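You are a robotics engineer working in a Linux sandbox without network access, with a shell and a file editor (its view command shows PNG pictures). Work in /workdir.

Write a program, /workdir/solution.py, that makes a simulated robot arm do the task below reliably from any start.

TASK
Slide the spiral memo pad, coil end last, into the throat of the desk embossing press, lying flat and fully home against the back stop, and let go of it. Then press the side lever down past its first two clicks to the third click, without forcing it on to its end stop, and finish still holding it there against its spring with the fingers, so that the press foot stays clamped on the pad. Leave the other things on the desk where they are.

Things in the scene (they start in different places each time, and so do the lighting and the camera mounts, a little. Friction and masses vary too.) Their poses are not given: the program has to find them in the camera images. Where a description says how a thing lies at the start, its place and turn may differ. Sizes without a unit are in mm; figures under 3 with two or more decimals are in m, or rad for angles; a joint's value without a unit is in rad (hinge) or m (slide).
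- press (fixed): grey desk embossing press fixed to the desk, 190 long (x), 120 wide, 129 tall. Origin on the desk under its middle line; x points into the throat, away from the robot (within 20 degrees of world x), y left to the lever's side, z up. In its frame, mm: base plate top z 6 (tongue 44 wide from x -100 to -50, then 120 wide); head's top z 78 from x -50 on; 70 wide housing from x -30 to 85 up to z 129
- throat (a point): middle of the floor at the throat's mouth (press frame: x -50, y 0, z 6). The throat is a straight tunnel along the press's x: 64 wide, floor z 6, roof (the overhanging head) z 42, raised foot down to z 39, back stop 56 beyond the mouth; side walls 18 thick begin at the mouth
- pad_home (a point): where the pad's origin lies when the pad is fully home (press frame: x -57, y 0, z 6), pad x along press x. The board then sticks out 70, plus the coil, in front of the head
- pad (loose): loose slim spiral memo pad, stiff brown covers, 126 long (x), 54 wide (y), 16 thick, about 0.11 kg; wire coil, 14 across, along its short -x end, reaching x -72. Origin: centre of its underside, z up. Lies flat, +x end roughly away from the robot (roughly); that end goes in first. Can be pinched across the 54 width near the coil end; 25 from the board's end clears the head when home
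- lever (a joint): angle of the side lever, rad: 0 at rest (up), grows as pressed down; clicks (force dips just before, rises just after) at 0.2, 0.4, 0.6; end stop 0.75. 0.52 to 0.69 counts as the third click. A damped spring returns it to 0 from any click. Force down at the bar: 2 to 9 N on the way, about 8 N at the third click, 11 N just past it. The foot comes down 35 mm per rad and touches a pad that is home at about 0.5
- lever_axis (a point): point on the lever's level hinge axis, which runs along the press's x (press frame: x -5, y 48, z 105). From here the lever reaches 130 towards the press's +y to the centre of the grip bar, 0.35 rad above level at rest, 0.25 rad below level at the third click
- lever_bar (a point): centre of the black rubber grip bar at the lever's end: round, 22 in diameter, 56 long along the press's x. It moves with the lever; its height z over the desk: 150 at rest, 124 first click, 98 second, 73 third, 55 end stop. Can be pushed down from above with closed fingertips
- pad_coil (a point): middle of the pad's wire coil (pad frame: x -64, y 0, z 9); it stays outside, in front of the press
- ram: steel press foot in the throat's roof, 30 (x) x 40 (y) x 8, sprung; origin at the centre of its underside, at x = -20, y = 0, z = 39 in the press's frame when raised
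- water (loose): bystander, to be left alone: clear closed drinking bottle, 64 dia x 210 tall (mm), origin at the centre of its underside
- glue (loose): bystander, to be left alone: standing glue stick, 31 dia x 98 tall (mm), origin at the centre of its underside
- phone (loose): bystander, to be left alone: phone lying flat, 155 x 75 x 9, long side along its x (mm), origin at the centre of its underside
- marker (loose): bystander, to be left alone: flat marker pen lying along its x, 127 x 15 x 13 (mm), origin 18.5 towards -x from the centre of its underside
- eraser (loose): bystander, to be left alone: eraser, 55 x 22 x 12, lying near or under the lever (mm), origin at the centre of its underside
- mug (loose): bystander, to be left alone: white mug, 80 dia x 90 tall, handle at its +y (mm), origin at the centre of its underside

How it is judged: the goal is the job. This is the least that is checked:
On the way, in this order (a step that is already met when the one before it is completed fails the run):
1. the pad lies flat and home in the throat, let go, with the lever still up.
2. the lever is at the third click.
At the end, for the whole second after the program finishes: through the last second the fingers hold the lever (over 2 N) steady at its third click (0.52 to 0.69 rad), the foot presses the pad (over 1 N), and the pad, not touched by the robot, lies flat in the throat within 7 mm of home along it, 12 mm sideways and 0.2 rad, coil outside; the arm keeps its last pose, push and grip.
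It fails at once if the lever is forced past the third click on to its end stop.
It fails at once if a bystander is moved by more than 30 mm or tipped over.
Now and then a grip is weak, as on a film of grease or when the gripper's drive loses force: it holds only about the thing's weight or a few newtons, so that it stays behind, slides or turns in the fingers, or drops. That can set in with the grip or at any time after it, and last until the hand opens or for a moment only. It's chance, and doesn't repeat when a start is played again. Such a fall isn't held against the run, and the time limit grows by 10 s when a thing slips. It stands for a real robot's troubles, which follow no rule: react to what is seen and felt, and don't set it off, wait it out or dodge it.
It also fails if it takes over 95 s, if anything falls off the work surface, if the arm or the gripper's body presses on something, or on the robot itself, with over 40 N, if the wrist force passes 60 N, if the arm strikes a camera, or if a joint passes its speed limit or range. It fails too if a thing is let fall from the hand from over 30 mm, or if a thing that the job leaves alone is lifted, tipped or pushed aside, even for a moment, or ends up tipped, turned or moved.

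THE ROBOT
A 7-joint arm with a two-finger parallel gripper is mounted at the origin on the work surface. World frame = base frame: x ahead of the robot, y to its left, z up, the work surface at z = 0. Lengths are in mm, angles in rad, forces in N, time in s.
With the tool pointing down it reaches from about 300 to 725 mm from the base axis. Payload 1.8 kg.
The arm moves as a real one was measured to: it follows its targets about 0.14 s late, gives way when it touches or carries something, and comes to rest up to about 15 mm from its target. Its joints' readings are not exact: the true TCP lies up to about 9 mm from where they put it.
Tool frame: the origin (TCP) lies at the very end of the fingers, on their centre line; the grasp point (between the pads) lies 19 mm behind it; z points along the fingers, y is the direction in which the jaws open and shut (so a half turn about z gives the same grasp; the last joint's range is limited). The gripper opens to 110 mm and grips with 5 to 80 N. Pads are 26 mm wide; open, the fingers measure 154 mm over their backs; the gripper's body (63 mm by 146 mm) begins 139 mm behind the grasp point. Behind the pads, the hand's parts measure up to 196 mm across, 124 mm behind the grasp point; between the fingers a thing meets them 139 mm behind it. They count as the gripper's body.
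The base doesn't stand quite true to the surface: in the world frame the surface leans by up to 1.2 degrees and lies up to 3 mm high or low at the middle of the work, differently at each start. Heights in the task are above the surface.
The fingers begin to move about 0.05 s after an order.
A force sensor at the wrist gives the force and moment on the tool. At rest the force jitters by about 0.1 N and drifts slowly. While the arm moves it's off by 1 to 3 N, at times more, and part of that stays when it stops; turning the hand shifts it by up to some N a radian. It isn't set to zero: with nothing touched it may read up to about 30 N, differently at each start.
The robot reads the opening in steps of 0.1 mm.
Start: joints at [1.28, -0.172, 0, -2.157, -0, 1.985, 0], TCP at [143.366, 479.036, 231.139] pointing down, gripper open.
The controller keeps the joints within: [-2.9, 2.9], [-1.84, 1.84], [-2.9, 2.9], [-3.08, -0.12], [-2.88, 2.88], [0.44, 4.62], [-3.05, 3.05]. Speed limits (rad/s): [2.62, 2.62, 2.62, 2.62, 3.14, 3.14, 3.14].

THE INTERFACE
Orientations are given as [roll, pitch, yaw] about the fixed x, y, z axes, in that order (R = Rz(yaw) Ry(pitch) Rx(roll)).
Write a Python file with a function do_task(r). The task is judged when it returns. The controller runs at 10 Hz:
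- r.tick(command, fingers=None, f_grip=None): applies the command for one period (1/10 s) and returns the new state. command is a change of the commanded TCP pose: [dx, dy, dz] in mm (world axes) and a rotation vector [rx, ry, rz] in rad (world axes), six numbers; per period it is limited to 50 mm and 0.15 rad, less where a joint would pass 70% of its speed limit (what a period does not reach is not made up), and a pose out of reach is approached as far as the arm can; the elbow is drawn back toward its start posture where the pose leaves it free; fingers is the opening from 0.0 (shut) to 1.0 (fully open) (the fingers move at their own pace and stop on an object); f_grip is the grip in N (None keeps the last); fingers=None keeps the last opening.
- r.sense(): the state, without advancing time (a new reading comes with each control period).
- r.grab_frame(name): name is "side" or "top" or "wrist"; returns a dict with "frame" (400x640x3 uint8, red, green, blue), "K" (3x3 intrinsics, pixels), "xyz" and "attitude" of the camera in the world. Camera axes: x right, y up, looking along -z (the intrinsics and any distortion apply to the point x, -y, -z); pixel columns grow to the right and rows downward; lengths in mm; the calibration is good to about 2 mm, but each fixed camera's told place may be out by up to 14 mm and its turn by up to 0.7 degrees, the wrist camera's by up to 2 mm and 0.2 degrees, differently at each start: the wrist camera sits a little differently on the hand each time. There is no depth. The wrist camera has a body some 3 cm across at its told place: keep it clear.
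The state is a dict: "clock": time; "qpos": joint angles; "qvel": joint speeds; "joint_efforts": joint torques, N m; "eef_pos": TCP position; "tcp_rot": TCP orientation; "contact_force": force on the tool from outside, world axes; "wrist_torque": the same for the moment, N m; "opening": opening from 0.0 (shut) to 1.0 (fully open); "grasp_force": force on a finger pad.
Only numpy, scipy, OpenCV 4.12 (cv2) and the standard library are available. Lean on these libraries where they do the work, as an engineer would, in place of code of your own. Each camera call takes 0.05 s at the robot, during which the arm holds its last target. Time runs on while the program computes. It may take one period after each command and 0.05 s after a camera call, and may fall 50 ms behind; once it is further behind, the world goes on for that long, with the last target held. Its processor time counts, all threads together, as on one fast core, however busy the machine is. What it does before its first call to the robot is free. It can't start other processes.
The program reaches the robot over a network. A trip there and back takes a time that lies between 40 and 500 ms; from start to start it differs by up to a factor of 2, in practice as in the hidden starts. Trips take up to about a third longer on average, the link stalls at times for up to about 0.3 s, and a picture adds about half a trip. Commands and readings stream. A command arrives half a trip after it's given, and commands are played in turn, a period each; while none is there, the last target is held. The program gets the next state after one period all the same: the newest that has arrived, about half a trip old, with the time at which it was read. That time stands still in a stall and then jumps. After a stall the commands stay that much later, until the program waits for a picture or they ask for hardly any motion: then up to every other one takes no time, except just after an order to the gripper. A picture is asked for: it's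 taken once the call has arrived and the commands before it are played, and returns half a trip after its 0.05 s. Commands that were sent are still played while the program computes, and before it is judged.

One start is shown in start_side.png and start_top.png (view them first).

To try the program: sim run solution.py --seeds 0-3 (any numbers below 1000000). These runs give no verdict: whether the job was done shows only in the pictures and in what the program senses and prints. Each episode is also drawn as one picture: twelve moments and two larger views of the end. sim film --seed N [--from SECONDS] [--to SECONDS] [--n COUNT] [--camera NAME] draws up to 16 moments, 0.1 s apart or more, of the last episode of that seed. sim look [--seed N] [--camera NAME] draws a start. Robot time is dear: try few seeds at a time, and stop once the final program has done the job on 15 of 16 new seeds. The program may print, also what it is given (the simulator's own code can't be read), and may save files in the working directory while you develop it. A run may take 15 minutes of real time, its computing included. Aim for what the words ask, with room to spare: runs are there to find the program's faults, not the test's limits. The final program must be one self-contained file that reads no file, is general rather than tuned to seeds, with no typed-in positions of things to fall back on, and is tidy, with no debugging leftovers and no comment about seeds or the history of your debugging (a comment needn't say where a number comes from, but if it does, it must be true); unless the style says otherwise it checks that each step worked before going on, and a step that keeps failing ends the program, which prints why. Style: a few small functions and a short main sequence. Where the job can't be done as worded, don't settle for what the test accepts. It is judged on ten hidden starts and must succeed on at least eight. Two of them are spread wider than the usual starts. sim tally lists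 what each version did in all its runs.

View /workdir/start_side.png

View /workdir/start_top.png

```bash
cd /workdir; ls -la; sim --help; sim run --help; sim look --help; sim film --help; nproc; python3 -c "import cv2,scipy,numpy;print(cv2.__version__,scipy.__version__,numpy.__version__)"; python3 -c "import matplotlib"
```

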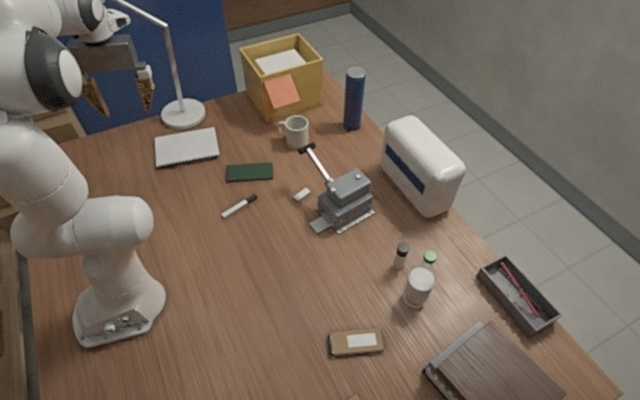

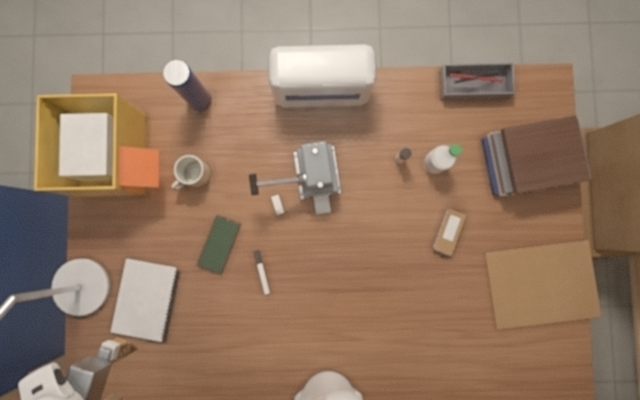

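```text
total 648
drwxr-xr-x  3 agent agent   4096 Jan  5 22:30 .
drwxr-xr-x 23 root  root    4096 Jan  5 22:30 ..
drwxr-xr-x  2 agent agent   4096 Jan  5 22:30 pics
-rw-r--r--  1 agent agent 349197 Jan  1  1970 start_side.png
-rw-r--r--  1 agent agent 297004 Jan  1  1970 start_top.png
usage: sim [-h] {run,look,film,tally} ...

positional arguments:
  {run,look,film,tally}

options:
  -h, --help            show this help message and exit
usage: sim run [-h] [--seeds SEEDS] [--film] program

positional arguments:
  program

options:
  -h, --help     show this help message and exit
  --seeds SEEDS
  --film
usage: sim look [-h] [--seed SEED] [--camera CAMERA]

options:
  -h, --help       show this help message and exit
  --seed SEED
  --camera CAMERA
usage: sim film [-h] [--seed SEED] [--from START] [--to STOP] [--n N]
                [--camera CAMERA]

options:
  -h, --help       show this help message and exit
  --seed SEED
  --from START
  --to STOP
  --n N
  --camera CAMERA
4
4.12.0 1.16.1 2.3.5
Traceback (most recent call last):
  File "<string>", line 1, in <module>
    import matplotlib
ModuleNotFoundError: No module named 'matplotlib'
```

```bash
cd /workdir; for s in 1 2 3; do sim look --seed $s --camera top; done; sim look --seed 1 --camera wrist; sim look --seed 1; ls -la pics; sim tally
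```

```text
picture: /workdir/pics/look_1.png
picture: /workdir/pics/look_2.png
picture: /workdir/pics/look_3.png
picture: /workdir/pics/look_4.png
picture: /workdir/pics/look_5.png
total 1548
drwxr-xr-x 2 agent agent   4096 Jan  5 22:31 .
drwxr-xr-x 3 agent agent   4096 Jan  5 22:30 ..
-rw-r--r-- 1 agent agent 297395 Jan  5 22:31 look_1.png
-rw-r--r-- 1 agent agent 305808 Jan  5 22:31 look_2.png
-rw-r--r-- 1 agent agent 300772 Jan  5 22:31 look_3.png
-rw-r--r-- 1 agent agent 322057 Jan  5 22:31 look_4.png
-rw-r--r-- 1 agent agent 342406 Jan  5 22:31 look_5.png
no runs yet
```

```bash
cd /workdir; for s in 4 5 6 7 8 9 10; do sim look --seed $s --camera top; done; cat > mont.py <<E
import sys,cv2,numpy as np
def mont(ims,c=3):
    ims=list(ims)
    while len(ims)%c: ims.append(np.zeros_like(ims[0]))
    return np.vstack([np.hstack(ims[i:i+c]) for i in range(0,len(ims),c)])
if __name__=='__main__':
    cv2.imwrite(sys.argv[1],mont([cv2.imread(f) for f in sys.argv[3:]],int(sys.argv[2])))
E
python3 mont.py m.png 3 pics/look_{1..12}.png
```

View /workdir/m.png

```text
picture: /workdir/pics/look_6.png
picture: /workdir/pics/look_7.png
picture: /workdir/pics/look_8.png
picture: /workdir/pics/look_9.png
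picture: /workdir/pics/look_10.png
picture: /workdir/pics/look_11.png
picture: /workdir/pics/look_12.png
```

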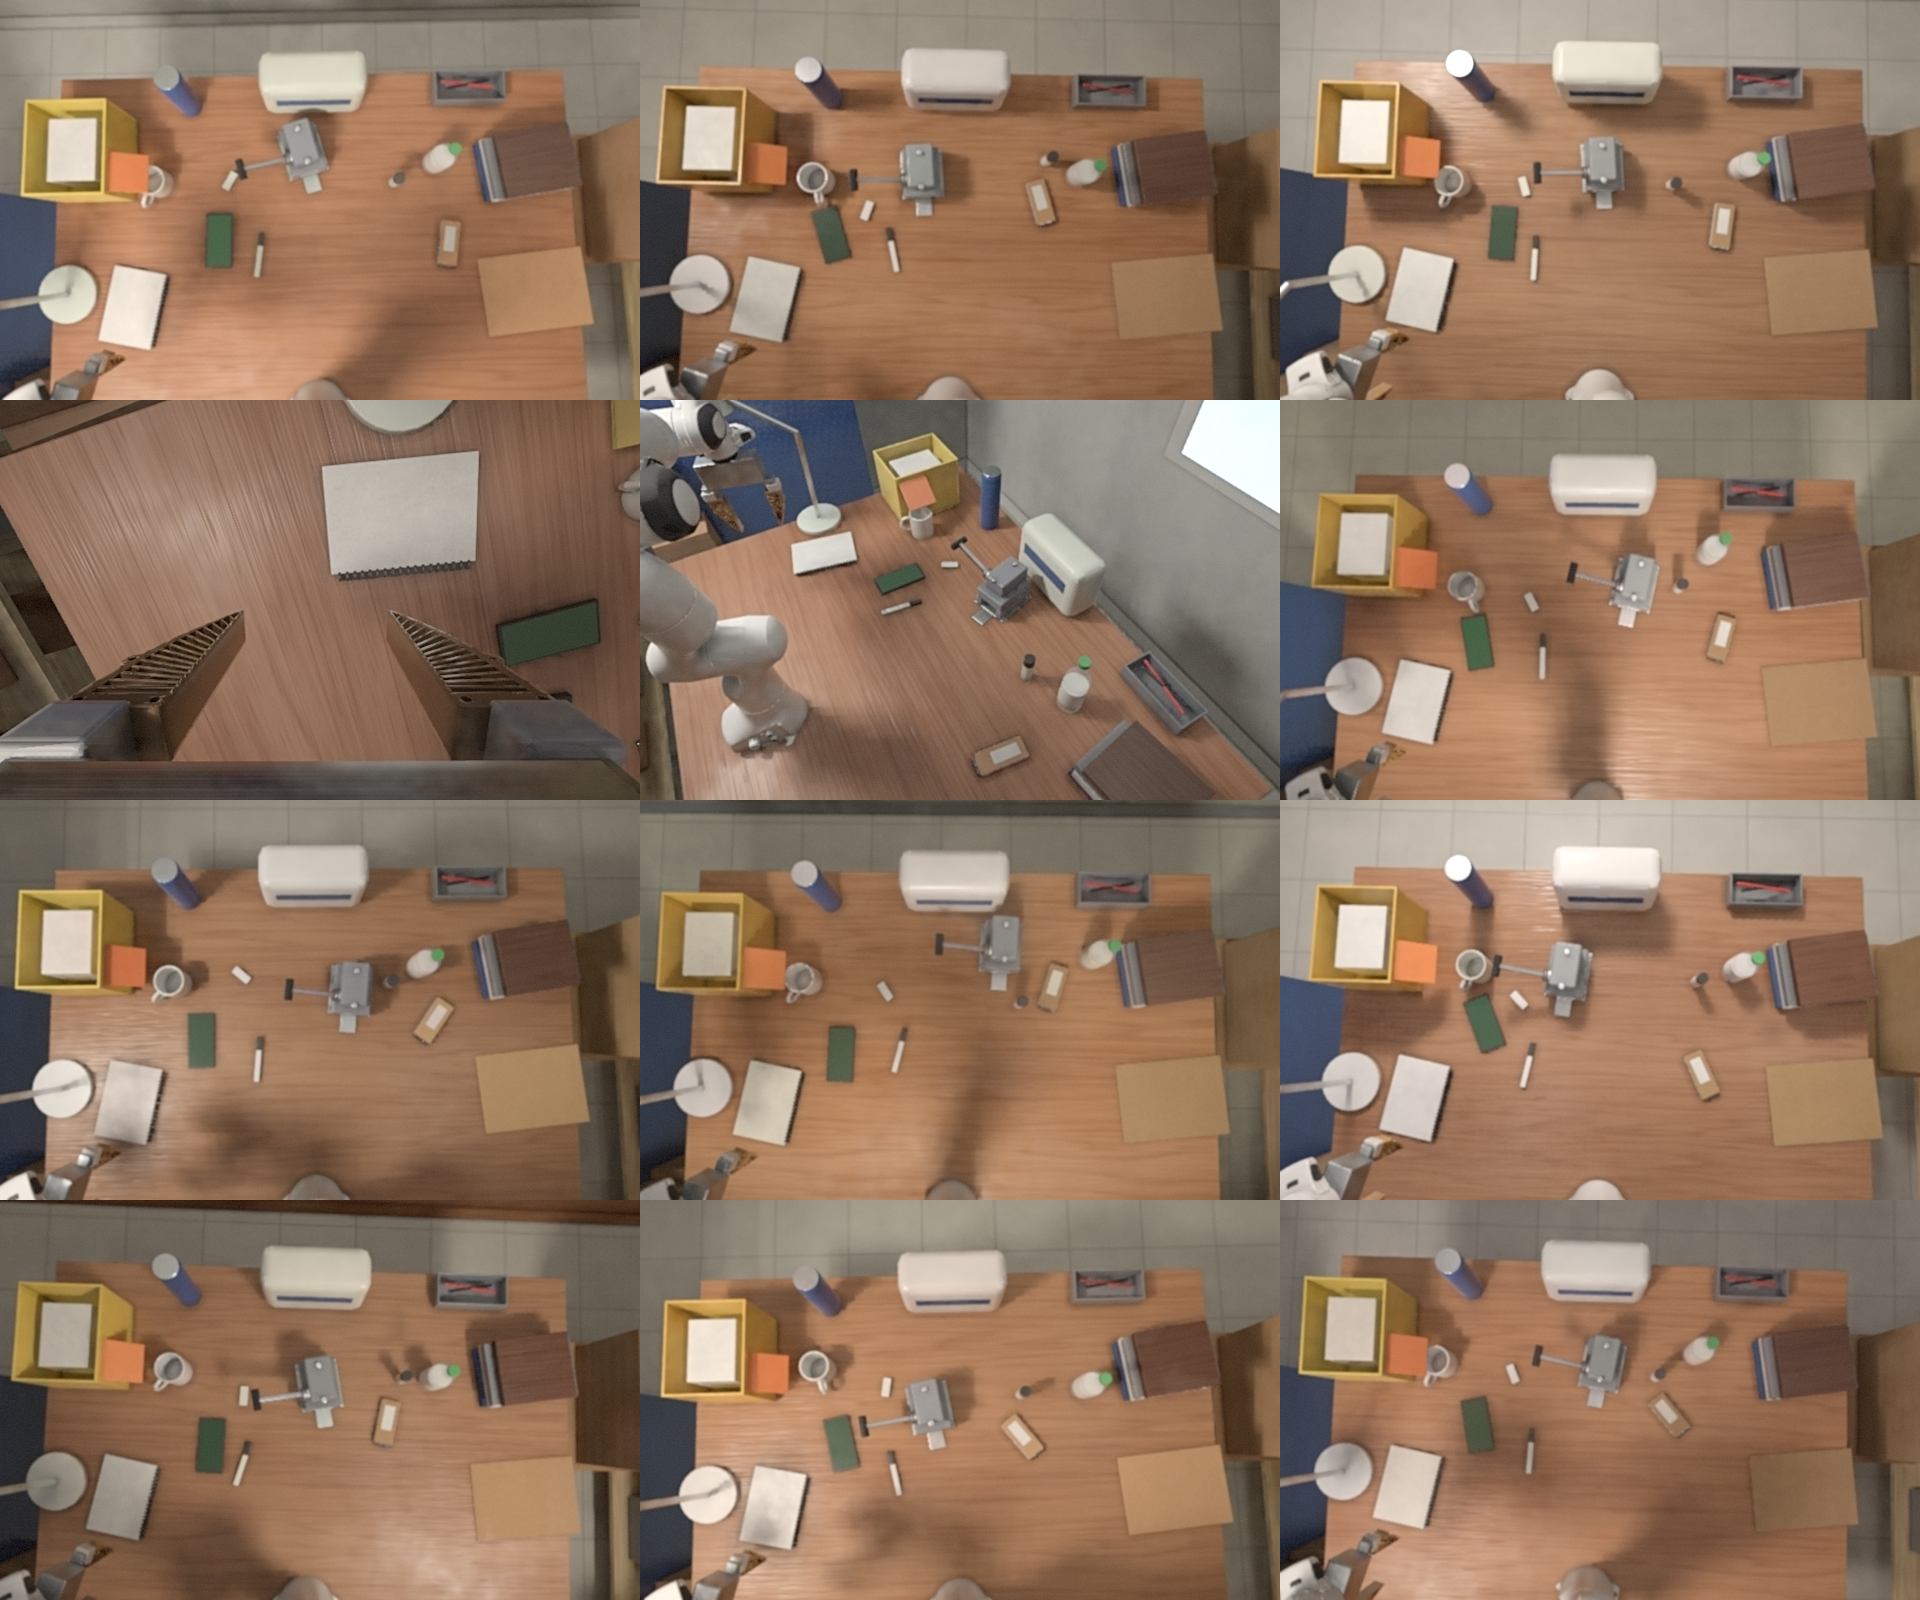

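```bash
cd /workdir; mkdir -p d; cat > p0.py <<E
import pickle,time,numpy as np
def do_task(r):
    s=r.sense(); print(s)
    F={n:r.grab_frame(n) for n in("top","side","wrist")}
    for n,f in F.items(): print(n,{k:v for k,v in f.items() if k!='frame'})
    print(r.sense()['clock'])
    pickle.dump((s,F),open('/workdir/d/p0.pkl','wb'))
E
sim run p0.py --seeds 1; sim tally
```

```text
seed 1: ran (2.38 s)
  peaks (forces smoothed over 0.04 s; joint_speed as a share of its limit): {'wrist_N': 0.04, 'joint_speed': 0.0}
  printed:
    {'clock': 0.0, 'qpos': array([ 1.28000072e+00, -1.71059325e-01, -1.33966950e-03, -2.15621811e+00,
            1.17172908e-06,  1.98519213e+00, -2.18526604e-06]), 'qvel': array([-0.00296694, -0.00056988,  0.00372408,  0.00314148,  0.00209154,
            0.00330543,  0.00148658]), 'joint_efforts': array([ -0.2800456 , -26.92192016,  -0.41577039,  25.11683655,
             0.70928024,   2.64618888,  -0.04138583]), 'eef_pos': array([144.03438237, 479.04955974, 231.05192976]), 'tcp_rot': array([-3.14136353e+00, -3.31912906e-05,  1.27868231e+00]), 'contact_force': array([ 0.66703927, -4.39877974, -1.9763505 ]), 'wrist_torque': array([-0.04825359,  0.00885395, -0.04794406]), 'grasp_force': 0.0, 'opening': 1.0004343891402716}
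    top {'K': array([[439.52679938,   0.        , 313.18048782],
           [  0.        , 439.52679938, 197.95535693],
           [  0.        ,   0.        ,   1.        ]]), 'xyz': array([ 471.89577484,   17.75620051, 1266.50654395]), 'attitude': array([ 0.07507557,  0.0063617 , -1.59076018])}
    side {'K': array([[418.83473931,   0.        , 324.86055465],
           [  0.        , 418.83473931, 199.12151658],
           [  0.        ,   0.        ,   1.        ]]), 'xyz': array([ 234.98535709, -644.27132758, 1034.71823957]), 'attitude': array([ 0.66529056,  0.03372946, -0.51459004])}
    wrist {'K': array([[300.30491629,   0.        , 321.0592326 ],
           [  0.        , 300.30491629, 192.86367684],
           [  0.        ,   0.        ,   1.        ]]), 'xyz': array([170.19108915, 553.63065703, 451.98095237]), 'attitude': array([-0.24266577, -0.00037185, -0.29299993])}
    0.9833
1 run
version 1, p0.py: 1 runs, on seeds 1; peak wrist force 0 N, highest fall 0 mm, largest shift of a thing to be left alone 0 mm
The program as it stands hasn't run.
```

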